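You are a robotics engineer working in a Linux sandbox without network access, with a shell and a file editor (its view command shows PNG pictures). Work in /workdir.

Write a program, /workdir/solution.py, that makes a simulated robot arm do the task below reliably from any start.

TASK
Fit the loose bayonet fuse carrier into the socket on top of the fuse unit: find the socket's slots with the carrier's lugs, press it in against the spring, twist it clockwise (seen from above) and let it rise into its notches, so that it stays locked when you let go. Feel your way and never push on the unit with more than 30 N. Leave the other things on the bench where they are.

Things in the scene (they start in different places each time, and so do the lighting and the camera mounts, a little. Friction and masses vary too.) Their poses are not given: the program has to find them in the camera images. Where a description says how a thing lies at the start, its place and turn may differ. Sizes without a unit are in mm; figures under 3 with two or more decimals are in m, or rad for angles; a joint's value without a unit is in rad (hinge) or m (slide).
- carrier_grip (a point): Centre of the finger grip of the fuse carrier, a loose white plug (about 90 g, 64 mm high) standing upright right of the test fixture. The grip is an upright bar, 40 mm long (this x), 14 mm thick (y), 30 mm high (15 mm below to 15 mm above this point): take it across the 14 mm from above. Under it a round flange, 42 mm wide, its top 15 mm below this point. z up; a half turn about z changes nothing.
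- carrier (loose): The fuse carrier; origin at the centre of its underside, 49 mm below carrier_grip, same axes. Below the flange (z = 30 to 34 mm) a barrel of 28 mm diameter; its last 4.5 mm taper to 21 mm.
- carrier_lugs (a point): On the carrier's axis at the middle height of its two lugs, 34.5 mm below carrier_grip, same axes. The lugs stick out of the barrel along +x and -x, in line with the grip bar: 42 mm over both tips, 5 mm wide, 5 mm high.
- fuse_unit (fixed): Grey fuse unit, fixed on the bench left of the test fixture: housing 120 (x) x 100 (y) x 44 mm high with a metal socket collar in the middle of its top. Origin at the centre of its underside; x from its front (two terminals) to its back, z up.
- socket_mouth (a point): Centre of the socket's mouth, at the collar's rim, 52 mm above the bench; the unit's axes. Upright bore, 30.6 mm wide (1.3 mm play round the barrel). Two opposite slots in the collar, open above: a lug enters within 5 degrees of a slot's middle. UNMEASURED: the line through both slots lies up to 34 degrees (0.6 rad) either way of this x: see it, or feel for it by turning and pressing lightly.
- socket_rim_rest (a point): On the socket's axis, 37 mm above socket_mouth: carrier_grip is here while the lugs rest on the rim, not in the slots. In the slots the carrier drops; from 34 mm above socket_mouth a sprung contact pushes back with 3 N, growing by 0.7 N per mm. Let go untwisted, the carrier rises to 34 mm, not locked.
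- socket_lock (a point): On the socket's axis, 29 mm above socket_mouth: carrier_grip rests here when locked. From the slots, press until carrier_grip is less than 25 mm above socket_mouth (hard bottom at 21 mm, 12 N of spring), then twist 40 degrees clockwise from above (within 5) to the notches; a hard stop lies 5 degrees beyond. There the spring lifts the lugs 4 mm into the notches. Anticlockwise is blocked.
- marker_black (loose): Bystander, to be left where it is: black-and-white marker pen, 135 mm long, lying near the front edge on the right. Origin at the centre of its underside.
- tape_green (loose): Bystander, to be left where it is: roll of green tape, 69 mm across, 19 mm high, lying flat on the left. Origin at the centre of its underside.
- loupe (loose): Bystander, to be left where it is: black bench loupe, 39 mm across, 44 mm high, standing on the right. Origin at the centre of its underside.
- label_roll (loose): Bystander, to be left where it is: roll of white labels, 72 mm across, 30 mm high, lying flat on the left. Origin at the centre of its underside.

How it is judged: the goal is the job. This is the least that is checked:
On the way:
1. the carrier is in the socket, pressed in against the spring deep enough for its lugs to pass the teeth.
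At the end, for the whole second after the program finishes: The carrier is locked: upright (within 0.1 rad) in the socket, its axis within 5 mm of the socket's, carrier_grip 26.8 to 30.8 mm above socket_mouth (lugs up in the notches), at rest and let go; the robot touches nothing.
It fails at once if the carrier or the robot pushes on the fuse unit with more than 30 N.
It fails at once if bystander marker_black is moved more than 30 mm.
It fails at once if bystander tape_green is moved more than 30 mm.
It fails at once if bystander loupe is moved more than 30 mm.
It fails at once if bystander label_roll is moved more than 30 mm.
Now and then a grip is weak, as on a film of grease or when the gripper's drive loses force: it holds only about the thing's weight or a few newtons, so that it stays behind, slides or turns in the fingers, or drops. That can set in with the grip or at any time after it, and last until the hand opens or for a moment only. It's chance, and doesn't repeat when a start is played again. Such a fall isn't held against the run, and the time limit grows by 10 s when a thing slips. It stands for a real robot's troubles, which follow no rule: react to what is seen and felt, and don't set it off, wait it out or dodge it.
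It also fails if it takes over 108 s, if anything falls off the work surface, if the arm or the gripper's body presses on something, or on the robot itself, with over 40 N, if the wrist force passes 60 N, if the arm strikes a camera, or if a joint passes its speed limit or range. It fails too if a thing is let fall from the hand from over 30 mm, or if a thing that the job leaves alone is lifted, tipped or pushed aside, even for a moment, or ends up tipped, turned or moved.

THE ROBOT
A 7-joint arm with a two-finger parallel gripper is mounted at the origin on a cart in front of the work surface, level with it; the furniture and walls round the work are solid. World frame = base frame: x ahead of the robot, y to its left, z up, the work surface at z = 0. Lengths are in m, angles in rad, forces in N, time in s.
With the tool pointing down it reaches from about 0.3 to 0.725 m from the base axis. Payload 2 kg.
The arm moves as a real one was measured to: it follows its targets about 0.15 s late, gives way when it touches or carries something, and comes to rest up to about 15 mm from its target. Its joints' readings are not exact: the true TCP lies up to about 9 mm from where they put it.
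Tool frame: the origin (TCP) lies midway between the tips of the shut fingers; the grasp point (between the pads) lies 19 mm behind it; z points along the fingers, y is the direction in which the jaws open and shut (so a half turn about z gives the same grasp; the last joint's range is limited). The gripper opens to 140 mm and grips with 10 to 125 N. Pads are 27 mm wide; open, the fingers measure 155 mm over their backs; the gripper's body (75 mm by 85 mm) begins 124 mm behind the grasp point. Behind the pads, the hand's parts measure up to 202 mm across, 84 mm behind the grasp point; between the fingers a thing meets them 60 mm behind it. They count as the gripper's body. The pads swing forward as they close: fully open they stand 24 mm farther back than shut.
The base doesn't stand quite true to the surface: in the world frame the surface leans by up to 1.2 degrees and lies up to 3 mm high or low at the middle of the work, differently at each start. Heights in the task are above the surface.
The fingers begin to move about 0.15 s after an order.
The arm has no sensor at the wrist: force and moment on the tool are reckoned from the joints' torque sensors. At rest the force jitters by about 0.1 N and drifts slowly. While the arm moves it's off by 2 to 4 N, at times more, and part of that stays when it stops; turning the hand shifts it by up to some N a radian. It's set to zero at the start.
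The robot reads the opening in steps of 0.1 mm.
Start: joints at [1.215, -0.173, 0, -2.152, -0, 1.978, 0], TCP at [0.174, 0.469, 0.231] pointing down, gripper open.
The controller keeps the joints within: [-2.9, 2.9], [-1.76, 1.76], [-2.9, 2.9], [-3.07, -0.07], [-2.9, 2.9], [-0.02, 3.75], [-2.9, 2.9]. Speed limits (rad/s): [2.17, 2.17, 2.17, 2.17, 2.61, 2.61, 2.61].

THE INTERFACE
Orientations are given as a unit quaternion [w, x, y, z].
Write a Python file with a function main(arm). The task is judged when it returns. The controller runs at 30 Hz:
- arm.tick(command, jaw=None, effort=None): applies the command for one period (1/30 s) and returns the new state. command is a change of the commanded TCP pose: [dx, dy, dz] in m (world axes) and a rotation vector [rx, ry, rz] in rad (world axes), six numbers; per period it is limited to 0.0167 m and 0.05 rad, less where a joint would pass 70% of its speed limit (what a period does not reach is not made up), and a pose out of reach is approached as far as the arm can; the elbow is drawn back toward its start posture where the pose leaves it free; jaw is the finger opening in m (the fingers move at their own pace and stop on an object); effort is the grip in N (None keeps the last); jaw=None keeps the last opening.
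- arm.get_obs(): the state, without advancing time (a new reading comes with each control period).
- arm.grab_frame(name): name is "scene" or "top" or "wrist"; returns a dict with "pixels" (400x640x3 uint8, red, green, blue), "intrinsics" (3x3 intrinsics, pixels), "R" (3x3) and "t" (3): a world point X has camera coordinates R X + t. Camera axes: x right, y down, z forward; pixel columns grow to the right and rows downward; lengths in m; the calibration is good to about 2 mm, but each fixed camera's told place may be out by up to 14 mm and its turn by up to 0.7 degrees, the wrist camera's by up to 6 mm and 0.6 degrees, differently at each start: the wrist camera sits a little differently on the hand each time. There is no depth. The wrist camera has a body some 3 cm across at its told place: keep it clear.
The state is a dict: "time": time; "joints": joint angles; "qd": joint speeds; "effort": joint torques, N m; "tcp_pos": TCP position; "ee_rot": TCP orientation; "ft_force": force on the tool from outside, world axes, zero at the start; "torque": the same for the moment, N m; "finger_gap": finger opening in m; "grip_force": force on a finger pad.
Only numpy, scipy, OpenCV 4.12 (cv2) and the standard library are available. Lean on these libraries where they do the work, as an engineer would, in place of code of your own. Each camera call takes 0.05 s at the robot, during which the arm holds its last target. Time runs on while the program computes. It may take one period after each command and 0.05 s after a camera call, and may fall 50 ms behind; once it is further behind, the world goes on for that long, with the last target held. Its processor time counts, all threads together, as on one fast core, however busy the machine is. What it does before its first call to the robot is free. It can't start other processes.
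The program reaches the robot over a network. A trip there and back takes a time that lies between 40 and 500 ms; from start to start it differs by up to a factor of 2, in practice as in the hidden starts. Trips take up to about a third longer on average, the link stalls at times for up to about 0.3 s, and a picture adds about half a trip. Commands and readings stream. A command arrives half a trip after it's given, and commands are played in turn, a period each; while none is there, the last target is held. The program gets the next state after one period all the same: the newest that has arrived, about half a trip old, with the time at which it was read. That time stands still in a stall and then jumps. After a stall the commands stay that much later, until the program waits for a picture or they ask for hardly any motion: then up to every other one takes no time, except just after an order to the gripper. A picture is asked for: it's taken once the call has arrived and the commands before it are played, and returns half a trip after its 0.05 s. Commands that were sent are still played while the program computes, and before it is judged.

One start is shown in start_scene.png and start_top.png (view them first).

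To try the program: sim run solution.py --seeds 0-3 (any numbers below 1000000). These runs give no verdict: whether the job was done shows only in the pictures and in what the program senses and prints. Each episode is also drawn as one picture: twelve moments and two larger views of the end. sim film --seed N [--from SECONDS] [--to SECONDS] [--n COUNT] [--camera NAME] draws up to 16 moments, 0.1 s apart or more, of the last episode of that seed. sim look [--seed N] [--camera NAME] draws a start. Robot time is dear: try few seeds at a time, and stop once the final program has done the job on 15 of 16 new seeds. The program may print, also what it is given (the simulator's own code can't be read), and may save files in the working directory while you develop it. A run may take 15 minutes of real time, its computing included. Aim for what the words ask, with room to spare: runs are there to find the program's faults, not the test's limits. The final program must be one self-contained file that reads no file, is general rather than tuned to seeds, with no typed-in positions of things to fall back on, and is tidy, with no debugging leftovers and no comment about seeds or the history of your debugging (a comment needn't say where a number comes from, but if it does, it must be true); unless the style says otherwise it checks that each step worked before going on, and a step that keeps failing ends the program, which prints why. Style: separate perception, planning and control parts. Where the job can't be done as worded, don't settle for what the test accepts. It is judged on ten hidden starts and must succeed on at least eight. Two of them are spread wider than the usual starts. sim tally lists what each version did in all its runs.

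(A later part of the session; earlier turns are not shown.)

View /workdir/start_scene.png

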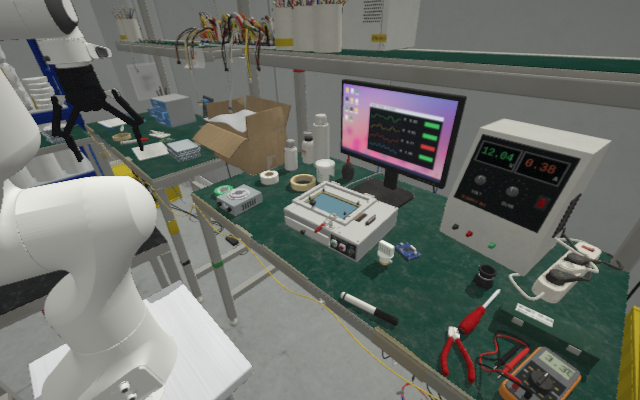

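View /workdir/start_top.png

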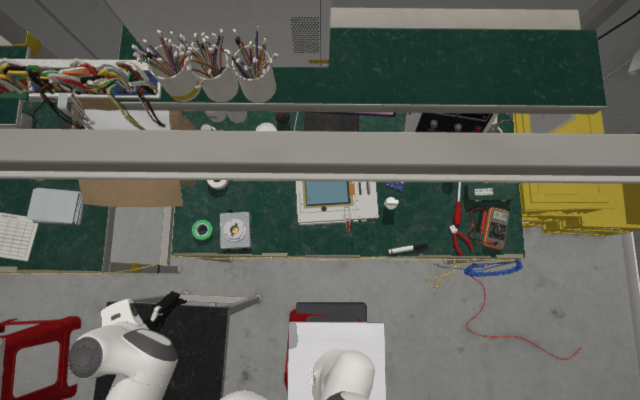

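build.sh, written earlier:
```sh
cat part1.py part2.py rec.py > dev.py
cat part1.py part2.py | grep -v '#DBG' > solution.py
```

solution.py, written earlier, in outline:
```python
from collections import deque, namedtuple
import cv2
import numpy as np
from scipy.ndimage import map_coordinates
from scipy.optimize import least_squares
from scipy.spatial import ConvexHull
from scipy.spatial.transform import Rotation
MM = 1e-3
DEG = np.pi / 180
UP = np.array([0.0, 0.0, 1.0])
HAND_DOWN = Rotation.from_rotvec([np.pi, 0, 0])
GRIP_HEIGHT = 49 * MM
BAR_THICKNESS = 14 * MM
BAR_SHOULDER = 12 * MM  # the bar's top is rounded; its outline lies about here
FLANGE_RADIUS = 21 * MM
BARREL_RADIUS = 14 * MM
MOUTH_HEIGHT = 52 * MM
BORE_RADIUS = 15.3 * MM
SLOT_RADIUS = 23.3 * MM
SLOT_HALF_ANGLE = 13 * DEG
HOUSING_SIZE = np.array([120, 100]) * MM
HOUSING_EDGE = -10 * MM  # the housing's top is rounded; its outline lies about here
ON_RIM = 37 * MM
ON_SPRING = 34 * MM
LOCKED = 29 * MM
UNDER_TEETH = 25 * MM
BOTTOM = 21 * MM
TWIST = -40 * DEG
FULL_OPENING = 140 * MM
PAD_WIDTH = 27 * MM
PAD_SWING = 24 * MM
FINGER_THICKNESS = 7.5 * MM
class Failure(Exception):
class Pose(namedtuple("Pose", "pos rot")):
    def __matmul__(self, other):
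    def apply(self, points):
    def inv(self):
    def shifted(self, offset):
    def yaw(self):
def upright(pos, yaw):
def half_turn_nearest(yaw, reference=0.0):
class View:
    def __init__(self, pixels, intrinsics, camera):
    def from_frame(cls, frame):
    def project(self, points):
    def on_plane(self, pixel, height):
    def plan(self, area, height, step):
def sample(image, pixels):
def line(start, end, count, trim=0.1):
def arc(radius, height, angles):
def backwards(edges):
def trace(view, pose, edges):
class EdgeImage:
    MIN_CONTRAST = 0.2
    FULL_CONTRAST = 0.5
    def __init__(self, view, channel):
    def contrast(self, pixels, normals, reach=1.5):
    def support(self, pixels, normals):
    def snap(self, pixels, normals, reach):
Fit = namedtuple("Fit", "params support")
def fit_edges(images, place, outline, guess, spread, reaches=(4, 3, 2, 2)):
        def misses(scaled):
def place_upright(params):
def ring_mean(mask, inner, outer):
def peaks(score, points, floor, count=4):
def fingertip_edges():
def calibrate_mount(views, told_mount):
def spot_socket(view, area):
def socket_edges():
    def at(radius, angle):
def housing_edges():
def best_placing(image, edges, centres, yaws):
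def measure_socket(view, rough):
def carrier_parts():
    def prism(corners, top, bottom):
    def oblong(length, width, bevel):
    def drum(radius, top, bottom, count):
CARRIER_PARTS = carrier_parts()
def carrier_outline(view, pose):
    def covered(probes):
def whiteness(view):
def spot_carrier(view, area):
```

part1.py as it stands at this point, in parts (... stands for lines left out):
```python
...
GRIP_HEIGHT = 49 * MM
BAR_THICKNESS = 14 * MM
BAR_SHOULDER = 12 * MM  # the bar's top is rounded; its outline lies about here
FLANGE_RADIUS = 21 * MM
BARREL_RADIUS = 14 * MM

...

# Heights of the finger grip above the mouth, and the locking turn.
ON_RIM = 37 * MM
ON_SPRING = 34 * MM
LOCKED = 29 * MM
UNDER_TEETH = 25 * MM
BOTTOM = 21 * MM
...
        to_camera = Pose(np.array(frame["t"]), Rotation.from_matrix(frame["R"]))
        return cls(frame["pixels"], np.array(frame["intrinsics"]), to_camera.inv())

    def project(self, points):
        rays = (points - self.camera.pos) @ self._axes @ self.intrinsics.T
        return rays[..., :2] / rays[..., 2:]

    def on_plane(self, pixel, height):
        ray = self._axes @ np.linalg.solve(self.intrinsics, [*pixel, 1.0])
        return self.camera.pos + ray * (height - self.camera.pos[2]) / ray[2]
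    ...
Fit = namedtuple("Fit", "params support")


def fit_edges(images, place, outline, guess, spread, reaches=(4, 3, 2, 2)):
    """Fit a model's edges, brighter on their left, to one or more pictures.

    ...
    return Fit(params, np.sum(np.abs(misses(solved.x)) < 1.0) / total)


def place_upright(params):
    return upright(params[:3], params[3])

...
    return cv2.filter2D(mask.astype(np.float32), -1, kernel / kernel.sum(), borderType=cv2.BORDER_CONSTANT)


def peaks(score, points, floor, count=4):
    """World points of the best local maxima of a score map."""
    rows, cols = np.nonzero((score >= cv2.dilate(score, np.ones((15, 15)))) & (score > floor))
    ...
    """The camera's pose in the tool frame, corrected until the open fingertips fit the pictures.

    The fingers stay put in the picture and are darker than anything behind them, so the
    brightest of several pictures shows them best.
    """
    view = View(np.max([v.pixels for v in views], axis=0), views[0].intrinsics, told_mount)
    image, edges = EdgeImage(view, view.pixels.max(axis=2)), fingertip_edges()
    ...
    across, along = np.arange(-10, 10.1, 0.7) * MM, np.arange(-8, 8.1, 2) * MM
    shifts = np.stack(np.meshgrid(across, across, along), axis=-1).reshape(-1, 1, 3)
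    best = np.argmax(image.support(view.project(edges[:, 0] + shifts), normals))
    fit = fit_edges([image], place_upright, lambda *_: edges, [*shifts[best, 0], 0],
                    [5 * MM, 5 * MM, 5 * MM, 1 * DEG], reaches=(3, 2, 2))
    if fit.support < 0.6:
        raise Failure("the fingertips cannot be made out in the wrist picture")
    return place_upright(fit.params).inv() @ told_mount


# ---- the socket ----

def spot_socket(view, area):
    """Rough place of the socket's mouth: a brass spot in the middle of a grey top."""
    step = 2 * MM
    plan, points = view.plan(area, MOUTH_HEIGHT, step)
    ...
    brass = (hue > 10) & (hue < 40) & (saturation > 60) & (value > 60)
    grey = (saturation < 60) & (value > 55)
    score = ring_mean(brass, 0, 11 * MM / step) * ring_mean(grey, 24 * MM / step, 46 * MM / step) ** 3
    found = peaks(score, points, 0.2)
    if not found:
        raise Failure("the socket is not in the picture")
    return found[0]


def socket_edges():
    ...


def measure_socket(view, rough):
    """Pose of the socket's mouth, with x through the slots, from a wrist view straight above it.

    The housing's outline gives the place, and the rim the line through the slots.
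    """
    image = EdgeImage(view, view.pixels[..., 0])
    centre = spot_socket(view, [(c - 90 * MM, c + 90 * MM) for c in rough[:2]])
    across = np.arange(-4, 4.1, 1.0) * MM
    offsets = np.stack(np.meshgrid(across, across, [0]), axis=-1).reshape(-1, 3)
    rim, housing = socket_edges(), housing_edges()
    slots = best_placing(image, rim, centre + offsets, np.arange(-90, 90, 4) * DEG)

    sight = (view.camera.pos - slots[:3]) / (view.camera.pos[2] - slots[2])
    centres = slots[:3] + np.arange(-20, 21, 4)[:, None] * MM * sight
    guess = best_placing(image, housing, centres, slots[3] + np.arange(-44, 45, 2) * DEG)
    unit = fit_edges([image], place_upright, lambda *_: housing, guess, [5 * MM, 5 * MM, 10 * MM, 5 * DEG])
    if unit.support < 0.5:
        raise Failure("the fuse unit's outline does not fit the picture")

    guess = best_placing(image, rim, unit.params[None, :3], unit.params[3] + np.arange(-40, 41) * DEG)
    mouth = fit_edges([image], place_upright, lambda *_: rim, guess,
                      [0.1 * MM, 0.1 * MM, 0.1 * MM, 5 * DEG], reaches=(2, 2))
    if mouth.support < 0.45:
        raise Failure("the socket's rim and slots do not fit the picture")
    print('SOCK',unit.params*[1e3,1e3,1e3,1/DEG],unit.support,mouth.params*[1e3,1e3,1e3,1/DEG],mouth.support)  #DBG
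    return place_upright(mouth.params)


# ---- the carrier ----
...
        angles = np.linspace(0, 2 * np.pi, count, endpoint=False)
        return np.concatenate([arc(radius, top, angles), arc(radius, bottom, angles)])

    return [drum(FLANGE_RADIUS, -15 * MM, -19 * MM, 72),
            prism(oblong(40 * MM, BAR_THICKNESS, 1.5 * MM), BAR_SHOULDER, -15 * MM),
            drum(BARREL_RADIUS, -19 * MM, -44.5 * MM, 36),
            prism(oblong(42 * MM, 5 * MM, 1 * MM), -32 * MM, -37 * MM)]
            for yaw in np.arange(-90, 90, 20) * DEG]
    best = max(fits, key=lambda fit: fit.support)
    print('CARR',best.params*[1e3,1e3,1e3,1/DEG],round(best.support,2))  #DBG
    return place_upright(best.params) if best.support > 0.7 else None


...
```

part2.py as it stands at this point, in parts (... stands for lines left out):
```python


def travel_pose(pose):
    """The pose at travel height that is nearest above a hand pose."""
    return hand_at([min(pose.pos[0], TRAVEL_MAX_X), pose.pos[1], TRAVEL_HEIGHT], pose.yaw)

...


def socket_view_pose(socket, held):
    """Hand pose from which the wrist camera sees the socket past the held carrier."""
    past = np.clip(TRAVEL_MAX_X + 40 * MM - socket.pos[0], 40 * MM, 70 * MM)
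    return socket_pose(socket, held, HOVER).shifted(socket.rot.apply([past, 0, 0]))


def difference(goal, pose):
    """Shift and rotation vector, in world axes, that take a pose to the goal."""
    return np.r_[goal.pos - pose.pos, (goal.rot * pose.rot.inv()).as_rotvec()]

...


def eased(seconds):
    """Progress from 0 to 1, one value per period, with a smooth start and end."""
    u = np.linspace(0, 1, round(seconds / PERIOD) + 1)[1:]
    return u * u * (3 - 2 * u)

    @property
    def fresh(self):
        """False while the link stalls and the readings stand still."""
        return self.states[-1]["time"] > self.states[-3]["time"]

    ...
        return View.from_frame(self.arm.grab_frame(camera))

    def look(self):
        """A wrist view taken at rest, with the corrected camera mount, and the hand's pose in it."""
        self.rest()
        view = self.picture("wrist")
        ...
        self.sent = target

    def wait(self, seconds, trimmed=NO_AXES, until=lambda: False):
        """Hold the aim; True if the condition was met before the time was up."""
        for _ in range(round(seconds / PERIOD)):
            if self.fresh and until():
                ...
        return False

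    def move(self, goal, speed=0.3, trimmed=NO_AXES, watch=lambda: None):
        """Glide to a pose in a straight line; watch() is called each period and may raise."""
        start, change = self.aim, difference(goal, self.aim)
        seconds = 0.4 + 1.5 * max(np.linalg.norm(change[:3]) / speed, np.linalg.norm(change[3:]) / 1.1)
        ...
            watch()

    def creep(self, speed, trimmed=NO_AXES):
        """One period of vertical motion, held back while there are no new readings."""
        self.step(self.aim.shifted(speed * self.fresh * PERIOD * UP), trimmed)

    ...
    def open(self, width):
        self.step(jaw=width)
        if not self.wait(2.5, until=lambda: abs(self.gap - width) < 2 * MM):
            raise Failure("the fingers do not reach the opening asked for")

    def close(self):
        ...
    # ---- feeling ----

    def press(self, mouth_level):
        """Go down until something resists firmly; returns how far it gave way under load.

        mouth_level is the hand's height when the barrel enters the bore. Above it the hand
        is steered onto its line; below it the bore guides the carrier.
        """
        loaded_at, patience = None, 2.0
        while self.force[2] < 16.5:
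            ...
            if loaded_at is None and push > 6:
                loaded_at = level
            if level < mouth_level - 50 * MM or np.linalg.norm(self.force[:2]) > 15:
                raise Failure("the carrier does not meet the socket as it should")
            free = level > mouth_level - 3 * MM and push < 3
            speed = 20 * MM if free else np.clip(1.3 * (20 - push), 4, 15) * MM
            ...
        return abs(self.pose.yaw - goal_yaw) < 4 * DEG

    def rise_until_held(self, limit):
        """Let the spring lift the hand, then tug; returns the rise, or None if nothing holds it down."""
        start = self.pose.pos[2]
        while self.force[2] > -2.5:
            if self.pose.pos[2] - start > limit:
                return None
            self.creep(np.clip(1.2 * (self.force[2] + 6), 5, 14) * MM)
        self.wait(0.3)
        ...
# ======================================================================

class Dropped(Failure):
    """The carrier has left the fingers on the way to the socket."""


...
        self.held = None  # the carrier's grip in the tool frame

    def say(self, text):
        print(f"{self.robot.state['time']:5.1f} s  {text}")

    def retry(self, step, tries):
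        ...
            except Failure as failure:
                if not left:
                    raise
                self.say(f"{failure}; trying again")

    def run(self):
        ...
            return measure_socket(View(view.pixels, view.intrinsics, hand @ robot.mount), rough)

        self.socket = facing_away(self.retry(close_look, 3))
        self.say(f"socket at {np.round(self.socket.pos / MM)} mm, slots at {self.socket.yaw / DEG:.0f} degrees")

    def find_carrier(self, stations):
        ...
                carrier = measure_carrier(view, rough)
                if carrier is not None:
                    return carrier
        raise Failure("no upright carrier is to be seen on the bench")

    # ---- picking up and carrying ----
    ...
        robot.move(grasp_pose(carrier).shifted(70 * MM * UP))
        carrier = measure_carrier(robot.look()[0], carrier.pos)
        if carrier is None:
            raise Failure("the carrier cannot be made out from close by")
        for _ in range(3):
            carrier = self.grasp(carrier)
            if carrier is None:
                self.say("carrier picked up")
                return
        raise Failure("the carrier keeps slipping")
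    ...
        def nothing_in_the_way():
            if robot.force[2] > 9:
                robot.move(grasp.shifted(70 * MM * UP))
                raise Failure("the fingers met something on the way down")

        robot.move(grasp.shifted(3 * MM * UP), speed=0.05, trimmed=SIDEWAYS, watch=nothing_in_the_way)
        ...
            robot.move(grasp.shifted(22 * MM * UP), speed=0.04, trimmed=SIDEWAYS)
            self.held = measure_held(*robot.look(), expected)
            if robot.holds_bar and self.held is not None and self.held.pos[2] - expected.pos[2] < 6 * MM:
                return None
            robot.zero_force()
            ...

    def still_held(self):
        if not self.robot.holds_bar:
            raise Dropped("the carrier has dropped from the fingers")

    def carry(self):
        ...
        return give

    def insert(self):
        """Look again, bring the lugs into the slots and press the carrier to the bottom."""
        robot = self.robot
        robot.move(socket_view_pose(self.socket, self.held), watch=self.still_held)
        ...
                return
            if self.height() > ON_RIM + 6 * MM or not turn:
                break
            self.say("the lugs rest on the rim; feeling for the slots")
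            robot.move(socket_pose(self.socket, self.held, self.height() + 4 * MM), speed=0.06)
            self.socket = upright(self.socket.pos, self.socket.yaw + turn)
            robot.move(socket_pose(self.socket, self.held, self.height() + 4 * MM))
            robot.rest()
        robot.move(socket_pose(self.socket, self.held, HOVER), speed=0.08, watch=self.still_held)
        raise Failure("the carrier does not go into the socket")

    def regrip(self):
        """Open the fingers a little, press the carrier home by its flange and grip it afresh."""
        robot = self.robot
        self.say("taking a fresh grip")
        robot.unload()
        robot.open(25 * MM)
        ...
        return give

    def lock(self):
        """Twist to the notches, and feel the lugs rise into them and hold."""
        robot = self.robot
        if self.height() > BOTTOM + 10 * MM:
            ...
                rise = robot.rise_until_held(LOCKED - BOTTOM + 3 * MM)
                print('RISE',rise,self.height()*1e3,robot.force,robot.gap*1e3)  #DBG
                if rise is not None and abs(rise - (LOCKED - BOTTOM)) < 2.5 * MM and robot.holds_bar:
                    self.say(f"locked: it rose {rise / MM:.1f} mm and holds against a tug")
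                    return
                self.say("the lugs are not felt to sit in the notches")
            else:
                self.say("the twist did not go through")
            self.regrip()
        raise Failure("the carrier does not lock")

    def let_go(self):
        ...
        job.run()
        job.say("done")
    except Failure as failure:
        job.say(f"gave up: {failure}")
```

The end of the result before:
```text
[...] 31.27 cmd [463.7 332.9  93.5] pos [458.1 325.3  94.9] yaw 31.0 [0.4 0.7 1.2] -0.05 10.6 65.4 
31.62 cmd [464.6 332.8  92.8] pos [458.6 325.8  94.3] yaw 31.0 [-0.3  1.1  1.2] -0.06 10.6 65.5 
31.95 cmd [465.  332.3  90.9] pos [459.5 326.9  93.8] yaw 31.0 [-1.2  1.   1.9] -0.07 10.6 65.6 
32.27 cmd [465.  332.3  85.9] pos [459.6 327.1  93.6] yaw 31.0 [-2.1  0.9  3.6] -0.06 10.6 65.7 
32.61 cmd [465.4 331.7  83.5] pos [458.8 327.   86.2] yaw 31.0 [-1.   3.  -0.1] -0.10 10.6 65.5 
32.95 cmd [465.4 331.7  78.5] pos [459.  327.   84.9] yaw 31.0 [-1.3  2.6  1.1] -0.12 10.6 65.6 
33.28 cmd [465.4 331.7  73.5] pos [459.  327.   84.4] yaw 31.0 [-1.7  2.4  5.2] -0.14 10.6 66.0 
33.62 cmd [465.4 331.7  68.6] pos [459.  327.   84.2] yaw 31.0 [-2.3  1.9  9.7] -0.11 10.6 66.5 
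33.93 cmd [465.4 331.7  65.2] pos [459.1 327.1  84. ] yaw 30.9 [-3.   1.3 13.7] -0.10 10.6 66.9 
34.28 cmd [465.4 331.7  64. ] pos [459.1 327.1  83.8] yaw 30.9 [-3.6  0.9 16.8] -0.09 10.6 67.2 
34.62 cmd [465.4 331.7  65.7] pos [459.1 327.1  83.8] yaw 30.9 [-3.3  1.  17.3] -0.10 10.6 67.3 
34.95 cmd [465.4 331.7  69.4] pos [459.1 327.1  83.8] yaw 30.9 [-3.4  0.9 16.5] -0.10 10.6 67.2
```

```bash
cd /workdir; python3 - <<'E'
s=open('part1.py').read()
s=s.replace('''    found = peaks(score, points, 0.2)
    if not found:
        raise Failure("the socket is not in the picture")
    return found[0]
''','''    return peaks(score, points, 0.2)
''').replace("Rough place of the socket's mouth: a brass spot in the middle of a grey top.","Rough places of the socket's mouth: brass spots in the middle of a grey top, best first.")
s=s.replace('''    centre = spot_socket(view, [(c - 90 * MM, c + 90 * MM) for c in rough[:2]])
''','''    spots = spot_socket(view, [(c - 90 * MM, c + 90 * MM) for c in rough[:2]])
    if not spots:
        return None
''').replace("rim, centre + offsets","rim, spots[0] + offsets")
s=s.replace('''        raise Failure("the fuse unit's outline does not fit the picture")''',"        return None")
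s=s.replace('''    if mouth.support < 0.45:
        raise Failure("the socket's rim and slots do not fit the picture")
''','').replace("    return place_upright(mouth.params)\n","    return upright(mouth.params[:3], half_turn_nearest(mouth.params[3])) if mouth.support > 0.45 else None\n")
s=s.replace('''"""Pose of the socket's mouth, with x through the slots, from a wrist view straight above it.

    The housing's outline gives the place, and the rim the line through the slots.''','''"""Pose of the socket's mouth from a wrist view above it, or None if it does not fit the picture.

    The housing's outline gives the place, and the rim the line through the slots. That line
    is the pose's x, pointing away from the robot.''')
s=s.replace("    return place_upright(best.params) if best.support > 0.7 else None","    on_bench = abs(best.params[2] - GRIP_HEIGHT) < 25 * MM\n    return place_upright(best.params) if best.support > 0.7 and on_bench else None")
s=s.replace("def peaks(score, points, floor, count=4)","def peaks(score, points, floor, count=3)")
s=s.replace("ON_SPRING = 34 * MM\n","")
# single-picture edge fit
a=s.index("def fit_edges");b=s.index("def place_upright")
s=s[:a]+'''def fit_edges(image, place, outline, guess, spread, reaches=(4, 3, 2, 2)):
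    """Fit a model's edges, brighter on their left, to a picture.

    place(params) gives the model's pose and outline(view, pose) its visible edge samples;
    spread says how far each parameter may be expected to lie from the guess. The fit's
    support is the share of the samples that end up on an edge.
    """
    guess, spread = np.array(guess, float), np.array(spread, float)
    params, view = guess, image.view
    for reach in reaches:
        edges = outline(view, place(params))
        pixels, normals = trace(view, place(params), edges)
        offsets, found = image.snap(pixels, normals, reach)
        if found.sum() < 8:
            return Fit(params, 0.0)
        targets = pixels + offsets[:, None] * normals

        def misses(scaled):
            trial = view.project(place(guess + scaled * spread).apply(edges[:, 0]))
            return np.sum((trial - targets) * normals, axis=1)[found]

        solved = least_squares(lambda scaled: np.r_[misses(scaled), 0.5 * scaled], (params - guess) / spread,
                               loss="cauchy", f_scale=reach / 4, max_nfev=12, ftol=1e-4)
        params = guess + solved.x * spread
    return Fit(params, np.sum(np.abs(misses(solved.x)) < 1.0) / len(edges))


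'''+s[b:]
s=s.replace("fit_edges([image],","fit_edges(image,")
s=s.replace('''    if fit.support < 0.6:
        raise Failure("the fingertips cannot be made out in the wrist picture")
    return place_upright(fit.params).inv() @ told_mount''','''    return place_upright(fit.params).inv() @ told_mount if fit.support > 0.6 else None''')
s=s.replace("""    brightest of several pictures shows them best.
""","""    brightest of several pictures shows them best. None if they cannot be made out.
""")
s=s.replace('''    def project(self, points):''','''    def seen_from(self, camera):
        return View(self.pixels, self.intrinsics, camera)

    def project(self, points):''')
a=s.index("    def on_plane");b=s.index("    def plan(")
s=s[:a]+s[b:]
open('part1.py','w').write(s)
E
cat > part2.py <<'E'


# ======================================================================
# Planning
# ======================================================================

BENCH = ((0.36, 0.70), (-0.48, 0.52))  # the part of the bench that is searched, x and y
SWEEP_LEFT = (0.30, 0.42, 0.18)  # y of wrist views that cover the bench left of the test fixture
SWEEP_RIGHT = (-0.27, -0.38, -0.16)  # and right of it
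TRAVEL_HEIGHT = 0.17
TRAVEL_MAX_X = 0.57  # at travel height the wrist is level with the shelf
GRASP_DEPTH = 12 * MM  # fingertips below the grip's centre, just clear of the flange
HOVER = GRIP_HEIGHT + 30 * MM  # grip above the mouth while the carrier is brought over it

# The wrist lags, and a barrel that lies off centre leaves one lug behind, so the twist is
# aimed a little past the notches' middle; further on each new try.
OVERTWISTS = np.array([-3.5, -5, -7, -9]) * DEG
SLOT_SEARCH = np.array([0, 6, -6, 12, -12]) * DEG


def hand_at(pos, yaw):
    return Pose(np.array(pos, float), Rotation.from_rotvec(UP * yaw) * HAND_DOWN)


def turned(pose, centre, angle):
    """The pose, turned about the upright axis through a centre."""
    return upright(centre, angle) @ pose.shifted(-centre)


def travel_pose(pose):
    """The pose at travel height that is nearest above a hand pose."""
    return hand_at([min(pose.pos[0], TRAVEL_MAX_X), pose.pos[1], TRAVEL_HEIGHT], pose.yaw)


def sweep(ys):
    return [hand_at([TRAVEL_MAX_X, y, TRAVEL_HEIGHT], 0) for y in ys]


def grasp_pose(carrier, hand_yaw):
    """Hand pose with the pads across the bar, turned as little as may be from the given yaw."""
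    return hand_at(carrier.pos - GRASP_DEPTH * UP, half_turn_nearest(carrier.yaw, hand_yaw))


def socket_pose(socket, held, height):
    """Hand pose that holds the carrier on the socket's axis, its lugs over the slots."""
    return socket.shifted(height * UP) @ held.inv()


def socket_view_pose(socket, held):
    """Hand pose from which the wrist camera sees the socket past the held carrier."""
    past = np.clip(TRAVEL_MAX_X + 50 * MM - socket.pos[0], 40 * MM, 70 * MM)
    return socket_pose(socket, held, HOVER).shifted(socket.rot.apply([past, 0, 0]))


# ======================================================================
# Control
# ======================================================================

PERIOD = 1 / 30
NO_AXES = np.zeros(6)
ALL_AXES = np.ones(6)
SIDEWAYS = np.array([1, 1, 0, 1, 1, 1])
STIFFNESS = 0.9 / MM  # of the arm against an upward push
GRIP_EFFORT = 60

# Upward forces on the hand, in N. The spring gives 12 at the bottom.
FORCE_FIRM = 16.5
FORCE_HOLD = 14
FORCE_LOADED = 6
FORCE_TOUCH = 3
FORCE_TUG = -2.5
SIDE_FORCE_LIMIT = 15
TWIST_MOMENT_LIMIT = 0.6


def difference(goal, pose):
    """Shift and rotation vector, in world axes, that take a pose to the goal."""
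    return np.r_[goal.pos - pose.pos, (goal.rot * pose.rot.inv()).as_rotvec()]


def nudged(pose, change):
    return Pose(pose.pos + change[:3], Rotation.from_rotvec(change[3:]) * pose.rot)


def eased(seconds):
    """Progress from 0 to 1, one value per period, with a smooth start and end."""
    u = np.linspace(0, 1, round(seconds / PERIOD) + 1)[1:]
    return u * u * (3 - 2 * u)


class Robot:
    """The arm, gripper and cameras.

    The arm is soft and stops short of its target, so it is sent the aim plus a trim, which
    integrates the remaining error on whichever axes are asked for.
    """

    TRIM_RATE = 1.6
    TRIM_LIMIT = np.array([18 * MM] * 3 + [4 * DEG] * 3)

    def __init__(self, arm):
        self.arm = arm
        self.states = deque([arm.get_obs()] * 4, maxlen=4)
        self.aim = self.sent = self.pose
        self.trim = np.zeros(6)
        self.force_zero = np.zeros(3)
        self.first_view = self.picture("wrist")
        self.told_mount = self.mount = self.pose.inv() @ self.first_view.camera

    # ---- sensing ----

    def recent(self, key):
        return np.array([state[key] for state in self.states])

    @property
    def state(self):
        return self.states[-1]

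    @property
    def pose(self):
        return Pose(np.array(self.state["tcp_pos"]), Rotation.from_quat(np.roll(self.state["ee_rot"], -1)))

    @property
    def level(self):
        return self.state["tcp_pos"][2]

    @property
    def gap(self):
        return self.state["finger_gap"]

    @property
    def force(self):
        return self.recent("ft_force").mean(axis=0) - self.force_zero

    @property
    def twist_moment(self):
        return self.recent("torque")[:, 2].mean()

    @property
    def fresh(self):
        """False while the link stalls and the readings stand still."""
        return self.states[-1]["time"] > self.states[-3]["time"]

    def zero_force(self):
        self.force_zero = self.force_zero + self.force

    def picture(self, camera):
        return View.from_frame(self.arm.grab_frame(camera))

    def look(self):
        """A wrist view taken at rest, with the corrected camera mount, and the hand's pose in it."""
        self.rest()
        view = self.picture("wrist")
        hand = view.camera @ self.told_mount.inv()
        return view.seen_from(hand @ self.mount), hand

    # ---- moving ----

    def step(self, aim=None, trimmed=NO_AXES, **gripper):
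        if aim is not None:
            self.aim = aim
        if self.fresh:
            change = trimmed * self.TRIM_RATE * PERIOD * difference(self.aim, self.pose)
            self.trim = np.clip(self.trim + change, -self.TRIM_LIMIT, self.TRIM_LIMIT)
        target = nudged(self.aim, self.trim)
        self.states.append(self.arm.tick(difference(target, self.sent), **gripper))
        self.sent = target

    def wait(self, seconds, trimmed=NO_AXES, until=lambda: False):
        """Hold the aim; True if the condition was met before the time was up."""
        for _ in range(round(seconds / PERIOD)):
            if self.fresh and until():
                return True
            self.step(trimmed=trimmed)
        return False

    def move(self, goal, speed=0.35, trimmed=NO_AXES, watch=lambda: None):
        """Glide to a pose in a straight line; watch() is called each period and may raise."""
        start, change = self.aim, difference(goal, self.aim)
        seconds = 0.4 + 1.5 * max(np.linalg.norm(change[:3]) / speed, np.linalg.norm(change[3:]) / 1.1)
        for progress in eased(seconds):
            self.step(nudged(start, change * progress), trimmed)
            watch()

    def move_to_level(self, level, speed):
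        self.move(self.aim.shifted((level - self.aim.pos[2]) * UP), speed)

    def creep(self, speed, trimmed=NO_AXES):
        """One period of vertical motion, held back while there are no new readings."""
        self.step(self.aim.shifted(speed * self.fresh * PERIOD * UP), trimmed)

    def rest(self):
        self.wait(0.35)
        self.wait(1.0, until=lambda: np.abs(self.recent("qd")).max() < 0.025)

    def on_aim(self, axes=ALL_AXES):
        error = np.abs(difference(self.aim, self.pose)) * axes
        return error[:3].max() < 1 * MM and error[3:].max() < 0.7 * DEG

    def unload(self):
        """Stop pushing or pulling: send the arm to the level it has."""
        self.move_to_level(self.level - self.trim[2], speed=0.06)

    # ---- gripping ----

    def open(self, width):
        self.step(jaw=width)
        if not self.wait(2.5, until=lambda: abs(self.gap - width) < 2 * MM):
            raise Failure("the fingers do not reach the opening asked for")

    def close(self):
        self.step(jaw=0.0, effort=GRIP_EFFORT)
        self.wait(0.4)
        self.wait(1.5, until=lambda: self.holds_bar and np.ptp(self.recent("finger_gap")) < 0.2 * MM)
        self.wait(0.2)

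    @property
    def holds_bar(self):
        """The pads, which give a little, lie flat on something as thick as the grip bar."""
        return BAR_THICKNESS - 7 * MM < self.gap < BAR_THICKNESS + 1.5 * MM

    @property
    def grips_firmly(self):
        return self.holds_bar and self.state["grip_force"] > GRIP_EFFORT / 2

    # ---- feeling ----

    def set_down(self, lowest):
        """Lower what is held until it touches, or the hand is at the lowest level."""
        self.zero_force()
        while self.holds_bar and self.force[2] < FORCE_TOUCH + 1 and self.level > lowest:
            self.creep(-15 * MM, SIDEWAYS)
        self.unload()

    def press(self, mouth_level):
        """Go down until something resists firmly; returns how far it gave way under load.

        mouth_level is the hand's level when the barrel enters the bore. Above it the hand is
        steered onto its line, pausing a while if need be; below it the bore guides the carrier.
        """
        loaded_at, patience = None, 2.0
        while self.force[2] < FORCE_FIRM:
            above, push = self.level - mouth_level, self.force[2]
            if above < -50 * MM or np.linalg.norm(self.force[:2]) > SIDE_FORCE_LIMIT:
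                raise Failure("the carrier does not meet the socket as it should")
            if loaded_at is None and push > FORCE_LOADED:
                loaded_at = self.level
            free = above > -3 * MM and push < FORCE_TOUCH
            speed = 20 * MM if free else np.clip(1.3 * (20 - push), 4, 15) * MM
            if free and above < 12 * MM and not self.on_aim(SIDEWAYS) and patience > 0:
                speed, patience = 2 * MM, patience - PERIOD
            self.creep(-speed, SIDEWAYS if free else NO_AXES)
        self.wait(0.3)
        give = 0.0 if loaded_at is None else loaded_at - self.level
        self.move(self.aim.shifted(max(self.force[2] - FORCE_HOLD, 0) / STIFFNESS * UP))
        return give

    def twist(self, centre, angle):
        """Turn about an upright axis while keeping the spring pressed.

        The turn ends early if it is blocked, the fingers are forced open or the pressure is lost.
        """
        bottom, moment_zero, done = self.level, self.twist_moment, 0.0
        for progress in np.r_[eased(0.6 + abs(angle) / (18 * DEG)), np.ones(15)]:
            ease_off = 2 * MM * max(self.force[2] - FORCE_HOLD, 0)
            push_back = 4 * max(self.level - bottom - 1 * MM, 0)
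            self.aim = turned(self.aim, centre, angle * (progress - done))
            self.creep(ease_off - push_back)
            done = progress
            blocked = abs(self.twist_moment - moment_zero) > TWIST_MOMENT_LIMIT
            if blocked or not self.holds_bar or self.force[2] < FORCE_LOADED:
                for _ in range(4):
                    self.step(turned(self.aim, centre, (self.pose.yaw - self.aim.yaw) / 2))
                self.rest()
                return

    def rise_until_held(self, limit):
        """Let the spring lift the hand, then tug; returns the rise, or None if nothing holds it down."""
        start = self.level
        while self.force[2] > FORCE_TUG:
            if self.level - start > limit:
                return None
            self.creep(np.clip(1.2 * (self.force[2] + 6), 5, 14) * MM)
        self.wait(0.3)
        return self.level - start


# ======================================================================
# The task
# ======================================================================

class Dropped(Failure):
    """The carrier has left the fingers on the way to the socket."""


class FuseJob:
    def __init__(self, robot):
        self.robot = robot
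        self.socket = None
        self.held = None  # the carrier's grip in the tool frame

    def say(self, text):
        print(f"{self.robot.state['time']:5.1f} s  {text}")

    def retry(self, step, tries, passing=()):
        """Run a step until it works; its last failure, or one of the passing kinds, is raised."""
        for left in reversed(range(tries)):
            try:
                return step()
            except Failure as failure:
                if not left or isinstance(failure, passing):
                    raise
                self.say(f"{failure}; trying again")

    def run(self):
        self.find_socket()
        self.retry(self.fetch_and_insert, 3)
        self.lock()
        self.let_go()

    def fetch_and_insert(self):
        self.pick(self.find_carrier())
        self.carry()
        self.retry(self.insert, 3, passing=Dropped)

    # ---- finding things ----

    def find_socket(self):
        """Find the socket, and on the way the wrist camera's true place on the hand."""
        robot = self.robot
        leads = [travel_pose(hand_at(spot + [40 * MM, 0, 0], 0)) for spot in spot_socket(robot.picture("top"), BENCH)]
        views = [robot.first_view]
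        for station in leads[:1] + sweep(SWEEP_LEFT):
            robot.move(station)
            view, hand = robot.look()
            views.append(view)
            mount = calibrate_mount(views, robot.told_mount)
            if mount is None:
                self.say("the fingertips cannot be made out in the wrist picture")
                continue
            robot.mount, view = mount, view.seen_from(hand @ mount)
            print('MOUNT',(robot.mount.pos-robot.told_mount.pos)*1e3)  #DBG
            for spot in spot_socket(view, BENCH):
                self.socket = measure_socket(view, spot)
                if self.socket is not None:
                    self.say(f"socket at {np.round(self.socket.pos / MM)} mm, "
                             f"slots at {self.socket.yaw / DEG:.0f} degrees")
                    return
        raise Failure("the socket is not to be seen on the bench")

    def find_carrier(self):
        robot = self.robot
        stations = sweep(SWEEP_RIGHT)
        if self.held is not None:
            self.clear_socket()
            robot.move(travel_pose(robot.aim))
            stations = sweep([robot.aim.pos[1]]) + stations
        robot.step(jaw=FULL_OPENING)
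        for station in stations:
            robot.move(station)
            view, _ = robot.look()
            for spot in spot_carrier(view, BENCH):
                carrier = measure_carrier(view, spot)
                if carrier is not None:
                    return carrier
        raise Failure("no upright carrier is to be seen on the bench")

    # ---- picking up and carrying ----

    def pick(self, carrier):
        robot = self.robot
        hand_yaw = np.arctan2(carrier.pos[1], carrier.pos[0]) / 2
        for _ in range(4):
            robot.step(jaw=70 * MM)
            robot.move(grasp_pose(carrier, hand_yaw).shifted(70 * MM * UP))
            carrier, hand_yaw = measure_carrier(robot.look()[0], carrier.pos), robot.aim.yaw
            if carrier is None:
                raise Failure("the carrier cannot be made out from close by")
            grasp = grasp_pose(carrier, hand_yaw)
            try:
                self.grasp(carrier, grasp)
                self.say("carrier picked up")
                return
            except Failure as failure:
                self.say(str(failure))
                robot.open(34 * MM)
                robot.move(grasp.shifted(55 * MM * UP), speed=0.15)
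        raise Failure("the carrier cannot be picked up")

    def grasp(self, carrier, grasp):
        """Grip the bar, lift a little and see that the carrier has come along."""
        robot = self.robot

        def nothing_in_the_way():
            if robot.force[2] > 9:
                raise Failure("the fingers met something on the way down")

        robot.step(jaw=34 * MM)
        robot.move(grasp.shifted(45 * MM * UP))
        robot.wait(0.4)
        robot.zero_force()
        robot.move(grasp.shifted(3 * MM * UP), speed=0.05, trimmed=SIDEWAYS, watch=nothing_in_the_way)
        robot.wait(0.4, SIDEWAYS)
        robot.step(grasp)
        robot.wait(2.5, ALL_AXES, until=robot.on_aim)
        robot.close()
        print('GRIP',robot.gap*1e3,robot.state['grip_force'],robot.force)  #DBG
        if not robot.grips_firmly:
            raise Failure("the fingers have no firm hold of the bar")

        expected = Pose(robot.pose.inv().apply(carrier.pos), HAND_DOWN)
        robot.move(grasp.shifted(22 * MM * UP), speed=0.04, trimmed=SIDEWAYS)
        held = measure_held(*robot.look(), expected)
        if not robot.grips_firmly or held is None or held.pos[2] - expected.pos[2] > 6 * MM:
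            robot.set_down(grasp.pos[2] + 3 * MM)
            raise Failure("the carrier slips in the fingers")
        self.held = held

    def still_held(self):
        if not self.robot.holds_bar:
            raise Dropped("the carrier has dropped from the fingers")

    def carry(self):
        robot = self.robot
        robot.move(travel_pose(robot.aim), speed=0.2, watch=self.still_held)
        robot.move(travel_pose(socket_view_pose(self.socket, self.held)), watch=self.still_held)

    # ---- in the socket ----

    @property
    def carrier(self):
        """Pose of the carrier's grip, if it has not slid in the fingers."""
        return self.robot.pose @ self.held

    @property
    def height(self):
        return self.carrier.pos[2] - self.socket.pos[2]

    @property
    def turn(self):
        return half_turn_nearest(self.carrier.yaw - self.socket.yaw)

    def clear_socket(self):
        """Go straight up to where the carrier clears the unit, if the hand is lower."""
        level = socket_pose(self.socket, self.held, HOVER).pos[2]
        if self.robot.aim.pos[2] < level:
            self.robot.move_to_level(level, speed=0.08)

    def press(self):
        give = self.robot.press(socket_pose(self.socket, self.held, GRIP_HEIGHT).pos[2])
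        self.say(f"pressed to {self.height / MM:.1f} mm, the last {give / MM:.1f} mm under load")
        print('PR',difference(self.carrier,self.socket)*([1e3]*3+[1/DEG]*3),self.robot.force,self.robot.gap*1e3)  #DBG
        return give

    def regrip(self):
        """Open the fingers a little, press the carrier down by its flange and grip it afresh."""
        robot = self.robot
        self.say("taking a fresh grip")
        robot.unload()
        robot.open(25 * MM)
        self.held = Pose(np.r_[self.held.pos[:2], FLANGE_TOP], self.held.rot)
        give = self.press()
        robot.close()
        if not robot.holds_bar:
            raise Dropped("the carrier is no longer between the fingers")
        return give

    def insert(self):
        """Look again, bring the lugs into the slots and press the carrier to the bottom."""
        robot = self.robot
        self.clear_socket()
        robot.move(socket_view_pose(self.socket, self.held), speed=0.25, watch=self.still_held)
        view, hand = robot.look()
        self.held = measure_held(view, hand, self.held) or self.held
        seen = measure_socket(view, self.socket.pos) or self.socket
        robot.move(socket_pose(seen, self.held, HOVER), speed=0.25, watch=self.still_held)
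        robot.wait(0.4)
        robot.zero_force()
        for turn in SLOT_SEARCH:
            self.socket = turned(seen, seen.pos, turn)
            if turn:
                self.say("the lugs rest on the rim; feeling for the slots")
                robot.unload()
                robot.move(socket_pose(self.socket, self.held, self.height + 4 * MM), speed=0.06)
                robot.rest()
            give = self.press()
            if not robot.holds_bar:
                if self.height < ON_RIM + 5 * MM:
                    raise Dropped("the carrier has dropped beside the socket")
                give = self.regrip()
            if give > 6 * MM or self.height < UNDER_TEETH + 2 * MM:
                return
            if self.height > ON_RIM + 8 * MM:
                break
        self.socket = seen
        raise Failure("the carrier does not go into the socket")

    def lock(self):
        """Twist to the notches, and feel the lugs rise into them and hold."""
        robot = self.robot
        full_rise = LOCKED - BOTTOM
        if self.height > BOTTOM + 10 * MM or not robot.grips_firmly:
            self.regrip()
        for overtwist in OVERTWISTS:
            robot.twist(self.carrier.pos, TWIST + overtwist - self.turn)
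            print('TW',round(self.turn/DEG,1),robot.force,round(self.height/MM,1))  #DBG
            if robot.holds_bar and self.turn < TWIST + 10 * DEG and robot.force[2] > FORCE_LOADED:
                rise = robot.rise_until_held(full_rise + 3 * MM)
                print('RISE',rise,self.height*1e3,robot.force,robot.gap*1e3)  #DBG
                if rise is not None and -1.7 * MM < rise - full_rise < 2 * MM and robot.holds_bar:
                    self.say(f"locked: turned {-self.turn / DEG:.0f} degrees, "
                             f"rose {rise / MM:.1f} mm and holds against a tug")
                    return
                self.say("the lugs are not felt to sit in the notches")
            else:
                self.say("the twist did not go through")
            self.regrip()
        raise Failure("the carrier does not lock")

    def let_go(self):
        robot = self.robot
        robot.unload()
        robot.open(50 * MM)
        robot.move(robot.aim.shifted(60 * MM * UP), speed=0.12)
        robot.rest()


def main(arm):
    job = FuseJob(Robot(arm))
    try:
        job.run()
        job.say("done")
    except Failure as failure:
        job.say(f"gave up: {failure}")
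E
sed -i 's/^FLANGE_RADIUS = 21 \* MM/FLANGE_TOP = -15 * MM\nFLANGE_RADIUS = 21 * MM/; s/drum(FLANGE_RADIUS, -15 \* MM/drum(FLANGE_RADIUS, FLANGE_TOP/; s/BAR_SHOULDER, -15 \* MM/BAR_SHOULDER, FLANGE_TOP/' part1.py
sh build.sh; python3 -c "import solution"; python3 - <<'E'
from part1 import *
import pickle,part1
o,F=pickle.load(open('d/p0.pkl','rb'));T=View.from_frame(F['top'])
pk=part1.peaks
def peaks(score,points,floor,count=3):
    r=pk(score,points,.02,2);print([(np.round(p[:2],2).tolist(),round(float(score[np.all(points==p,axis=2)][0]),2)) for p in r]);return r
part1.peaks=peaks
for l in open('looks.txt'):
    im=cv2.imread(l.strip());spot_socket(View(np.ascontiguousarray(im[...,::-1]),T.intrinsics,T.camera),((0.36, 0.70), (-0.48, 0.52)))
E
sim run dev.py --seeds 100,101,127,129,131,132
```

```text
[([0.54, 0.32], 1.0), ([0.61, -0.01], 0.8)]
[([0.52, 0.24], 1.0), ([0.65, 0.45], 0.25)]
[([0.51, 0.26], 1.0), ([0.62, -0.05], 0.46)]
[([0.5, 0.37], 1.0), ([0.61, -0.02], 0.24)]
[([0.48, 0.27], 1.0), ([0.66, 0.42], 0.24)]
[([0.57, 0.26], 1.0), ([0.63, -0.05], 0.58)]
[([0.47, 0.35], 1.0), ([0.65, 0.0], 0.2)]
[([0.47, 0.25], 1.0), ([0.65, -0.03], 0.18)]
[([0.52, 0.24], 1.0), ([0.56, 0.1], 0.18)]
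[([0.44, 0.39], 1.0), ([0.63, 0.12], 0.18)]
[([0.56, 0.34], 1.0), ([0.65, 0.45], 0.38)]
[([0.45, 0.22], 1.0), ([0.61, -0.05], 0.38)]
[([0.47, 0.29], 1.0), ([0.64, 0.11], 0.2)]
[([0.49, 0.36], 1.0), ([0.61, -0.03], 0.78)]
[([0.54, 0.34], 1.0), ([0.62, -0.04], 0.79)]
[([0.5, 0.25], 1.0), ([0.61, -0.04], 0.21)]
[([0.49, 0.28], 1.0), ([0.6, -0.01], 0.89)]
[([0.49, 0.34], 0.99), ([0.6, -0.05], 0.38)]
[([0.5, 0.32], 1.0), ([0.61, -0.02], 0.34)]
[([0.47, 0.26], 1.0), ([0.64, 0.14], 0.35)]
[([0.57, 0.33], 1.0), ([0.62, -0.01], 0.83)]
[([0.49, 0.27], 1.0), ([0.61, -0.02], 0.2)]
[([0.53, 0.26], 1.0), ([0.62, -0.02], 0.21)]
[([0.54, 0.32], 1.0), ([0.66, 0.46], 0.29)]
[([0.52, 0.25], 1.0), ([0.53, 0.1], 0.3)]
[([0.57, 0.24], 1.0), ([0.62, -0.05], 0.87)]
[([0.57, 0.26], 1.0), ([0.64, -0.02], 0.34)]
[([0.52, 0.31], 1.0), ([0.62, -0.04], 0.41)]
[([0.52, 0.25], 1.0), ([0.64, -0.03], 0.2)]
[([0.54, 0.35], 1.0), ([0.61, -0.03], 0.82)]
[([0.58, 0.34], 1.0), ([0.63, 0.46], 0.23)]
[([0.61, 0.35], 0.99), ([0.62, -0.04], 0.76)]
[([0.5, 0.29], 1.0), ([0.63, -0.02], 0.34)]
[([0.49, 0.22], 1.0), ([0.61, -0.03], 0.29)]
[([0.55, 0.34], 1.0), ([0.6, -0.05], 0.9)]
[([0.53, 0.33], 1.0), ([0.63, -0.03], 0.75)]
[([0.51, 0.3], 1.0), ([0.61, -0.03], 0.48)]
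[([0.55, 0.23], 1.0), ([0.57, -0.04], 0.19)]
[([0.53, 0.37], 1.0), ([0.61, -0.03], 0.38)]
[([0.46, 0.31], 1.0), ([0.58, -0.04], 0.4)]
seed 100: ran (41.89 s, 0.58 s of it while the program computed)
  peaks (forces smoothed over 0.04 s; joint_speed as a share of its limit): {'wrist_N': 17.07, 'joint_speed': 0.25}
  printed:
    MOUNT [-5.3  0.1 -0.9]
    SOCK [531.6 296.8  54.  -12.8] 0.9875 [531.4 296.5  54.   19.7] 0.9782608695652174
      4.0 s  socket at [531. 297.  54.] mm, slots at 20 degrees
    CARR [ 584.  -190.4   51.7   -4.4] 0.95
    CARR [ 584.6 -190.    51.    -4.1] 0.97
    GRIP 11.615 60.998228788375854 [-2.8  0.   2. ]
    HELD [ -0.8  -0.1 -12.3] [ -0.9  -0.5 -12.5] [(-12.6, 0.93), (-12.6, 0.93), (-12.5, 0.95)]
     16.6 s  carrier picked up
    HELD [ -0.9  -0.5 -12.5] [ -0.8  -0.4 -12.5] [(-12.4, 0.62), (-12.5, 0.64), (-12.5, 0.64)]
    SOCK [530.8 295.7  53.2 -12.7] 0.925 [530.7 295.7  53.1  19.9] 0.9130434782608695
     31.7 s  pressed to 21.6 mm, the last 12.4 mm under load
    PR [ 0.9  0.8 21.6 -0.1  0.4 -0.1] [-0.6 -1.9 18.8] 11.615
    TW -41.9 [-5.  -2.9 14.3] 22.1
    RISE 0.008368483158794654 30.423235600276424 [-1.6 -2.8 -4.2] 11.615
     37.7 s  locked: turned 42 degrees, rose 8.4 mm and holds against a tug
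     40.5 s  done
    d/run_059fbec0.pkl
seed 101: ran (41.19 s, 0.57 s of it while the program computed)
  peaks (forces smoothed over 0.04 s; joint_speed as a share of its limit): {'wrist_N': 17.88, 'joint_speed': 0.24}
  printed:
    MOUNT [-3.8  0.4  1.7]
    SOCK [516.4 222.4  50.5   3. ] 1.0 [515.7 222.4  50.5 -11.4] 0.967391304347826
      4.0 s  socket at [516. 222.  51.] mm, slots at -11 degrees
    CARR [ 585.3 -195.4   50.4  -13.2] 0.97
    CARR [ 585.2 -195.4   52.   -13.6] 0.89
    GRIP 11.716000000000001 60.90309855203941 [0.5 0.8 2. ]
    HELD [ -0.8  -0.  -12.4] [ -0.8  -0.3 -11.1] [(-11.1, 0.92), (-10.9, 0.9), (-10.6, 0.92)]
     16.7 s  carrier picked up
    HELD [ -0.8  -0.3 -11.1] [-0.2 -0.4 -9.6] [(-9.6, 0.82), (-9.0, 0.82), (-9.0, 0.82)]
    SOCK [515.8 221.3  49.    2.8] 0.875 [515.  221.3  49.  -11.1] 0.9891304347826086
     31.1 s  pressed to 18.8 mm, the last 11.1 mm under load
    PR [ 1.3  0.8 18.8 -0.   0.3  0.1] [-4.4 -2.3 19.1] 11.716000000000001
    TW -40.6 [-4.6 -7.1 14. ] 19.2
    RISE 0.008297491851166287 27.539940182221958 [-1.9 -4.7 -4.2] 11.716000000000001
     37.0 s  locked: turned 41 degrees, rose 8.3 mm and holds against a tug
     39.7 s  done
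    d/run_056f9ff7.pkl
seed 127: ran (42.87 s, 0.47 s of it while the program computed)
  peaks (forces smoothed over 0.04 s; joint_speed as a share of its limit): {'wrist_N': 18.24, 'joint_speed': 0.22}
  printed:
    MOUNT [-2.6 -2.3 -3.1]
    SOCK [499.2 303.9  52.5  11.9] 0.9875 [498.8 303.9  52.4  -0.7] 0.8913043478260869
      3.8 s  socket at [499. 304.  52.] mm, slots at -1 degrees
    CARR [ 601.3 -306.5   52.    -5.6] 0.98
    CARR [ 600.7 -306.1   50.6   -5.8] 0.98
    GRIP 11.615 60.705177783966064 [0.2 0.8 1.7]
    HELD [ -0.6  -0.3 -12.4] [ -0.8  -0.2 -13.1] [(-13.1, 0.95), (-13.0, 0.95), (-13.2, 0.94)]
     17.1 s  carrier picked up
    HELD [ -0.8  -0.2 -13.1] [  0.2  -0.2 -10.8] [(-10.8, 0.77), (-10.5, 0.77), (-10.6, 0.76)]
    SOCK [498.7 303.6  51.5  11.8] 0.9125 [498.4 303.6  51.4  -0.7] 0.9347826086956522
     32.6 s  pressed to 20.2 mm, the last 9.6 mm under load
    PR [ 1.2  1.1 20.2 -0.   0.2  0.1] [-3.3 -3.8 19.4] 11.615
    TW -41.9 [-3.6 -4.2 13.1] 20.6
    RISE 0.008353403058536477 28.953110393169503 [-1.9 -5.1 -4. ] 11.615
     38.7 s  locked: turned 42 degrees, rose 8.4 mm and holds against a tug
     41.5 s  done
    d/run_058f01e4.pkl
seed 129: ran (42.48 s, 0.52 s of it while the program computed)
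  peaks (forces smoothed over 0.04 s; joint_speed as a share of its limit): {'wrist_N': 16.33, 'joint_speed': 0.4}
  printed:
    MOUNT [-3.7 -2.1 -2.4]
    SOCK [539.5 331.   59.4  11.5] 0.9875 [538.9 331.   59.4  30.4] 0.9891304347826086
      4.0 s  socket at [539. 331.  59.] mm, slots at 30 degrees
    CARR [ 438.8 -132.1   46.1   27.8] 0.81
    CARR [ 440.  -130.1   50.5   28.2] 0.93
    GRIP 11.615 60.045867562294006 [0.5 0.  2.1]
    HELD [  0.2  -1.  -13.2] [ 0.4 -0.4 -9.5] [(-9.5, 0.83), (-9.2, 0.79), (-9.8, 0.79)]
     17.4 s  carrier picked up
    HELD [ 0.4 -0.4 -9.5] [  0.2  -0.2 -11.3] [(-11.3, 0.58), (-11.4, 0.58), (-11.6, 0.58)]
    SOCK [538.8 331.1  56.6  11.6] 0.85 [538.  330.8  56.6  30.5] 1.0
     32.4 s  pressed to 20.9 mm, the last 11.4 mm under load
    PR [ 0.7  0.7 20.9 -0.   0.2  0.1] [-4.6 -2.6 18.4] 11.615
    TW -41.9 [-6.8 -2.4 12.8] 21.4
    RISE 0.008228889140167214 29.617392459249547 [-4.7 -1.8 -4.1] 11.615
     38.4 s  locked: turned 42 degrees, rose 8.2 mm and holds against a tug
     41.0 s  done
    d/run_0595123f.pkl
seed 131: ran (44.39 s, 0.57 s of it while the program computed)
  peaks (forces smoothed over 0.04 s; joint_speed as a share of its limit): {'wrist_N': 17.01, 'joint_speed': 0.34}
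  printed:
    MOUNT [ 1.8 -2.1 -1.6]
    SOCK [582.  360.4  53.   -9.7] 0.975 [581.8 360.1  52.9 -38.3] 0.8478260869565217
      4.2 s  socket at [582. 360.  53.] mm, slots at -38 degrees
    CARR [ 595.  -275.8   53.6  -80.8] 1.0
    CARR [ 595.6 -274.4   55.8  -81.7] 0.99
    GRIP 11.413 60.38622736930847 [-0.6 -0.7  2. ]
    HELD [ -0.2   0.5 -12.8] [  0.4  -0.  -11.3] [(-11.3, 0.95), (-11.2, 0.95), (-10.8, 0.95)]
     19.7 s  carrier picked up
    HELD [  0.4  -0.  -11.3] [  1.3   0.2 -12.2] [(-11.5, 0.56), (-11.4, 0.56), (-12.2, 0.58)]
    SOCK [581.3 360.   53.1  -9.7] 0.8625 [581.2 359.9  53.1 -38.5] 0.9891304347826086
     33.9 s  pressed to 23.6 mm, the last 11.6 mm under load
    PR [-1.6 -0.9 23.6  0.5 -0.6 -0.2] [-1.8 -0.8 18.6] 11.413
    TW -41.9 [ 0.9  1.3 11.8] 24.6
    RISE 0.007986925139992704 32.58417152078984 [ 0.3  0.1 -4.2] 11.413
     40.0 s  locked: turned 42 degrees, rose 8.0 mm and holds against a tug
     42.9 s  done
    d/run_0543e652.pkl
seed 132: ran (43.93 s, 0.62 s of it while the program computed)
  peaks (forces smoothed over 0.04 s; joint_speed as a share of its limit): {'wrist_N': 16.61, 'joint_speed': 0.31}
  printed:
    MOUNT [-0.9  2.3  2. ]
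    SOCK [478.8 262.7  55.   11.3] 1.0 [478.5 262.8  55.   34.2] 0.9347826086956522
      4.0 s  socket at [478. 263.  55.] mm, slots at 34 degrees
    CARR [ 532.7 -336.7   58.7  -76.9] 0.99
    CARR [ 530.4 -336.2   61.4  -76.2] 0.97
    GRIP 11.312000000000001 60.951350927352905 [-0.1 -0.8  2.5]
    HELD [ -0.5   0.6 -12.6] [-0.1  0.1 -9.1] [(-9.5, 0.89), (-9.2, 0.87), (-9.1, 0.9)]
     18.9 s  carrier picked up
    HELD [-0.1  0.1 -9.1] [ 0.5 -0.3 -7.1] [(-7.2, 0.66), (-7.1, 0.67), (-7.3, 0.66)]
    SOCK [478.4 262.9  53.6  11.3] 0.8875 [478.  262.9  53.6  34.4] 1.0
     33.6 s  pressed to 24.0 mm, the last 11.8 mm under load
    PR [-0.   0.3 24.  -0.2  0.5  0.2] [-4.8 -1.3 18.8] 11.312000000000001
    TW -42.1 [-4.5 -1.3 12.7] 24.3
    RISE 0.008269641990428844 32.56329390046678 [-4.3 -0.1 -5.2] 11.312000000000001
     39.7 s  locked: turned 43 degrees, rose 8.3 mm and holds against a tug
     42.5 s  done
    d/run_05712a72.pkl
seed 100 drawn, picture: /workdir/pics/film_25_100.png
seed 101 drawn, picture: /workdir/pics/film_25_101.png
seed 127 drawn, picture: /workdir/pics/film_25_127.png
seed 129 drawn, picture: /workdir/pics/film_25_129.png
seed 131 drawn, picture: /workdir/pics/film_25_131.png
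seed 132 drawn, picture: /workdir/pics/film_25_132.png
6 run
```

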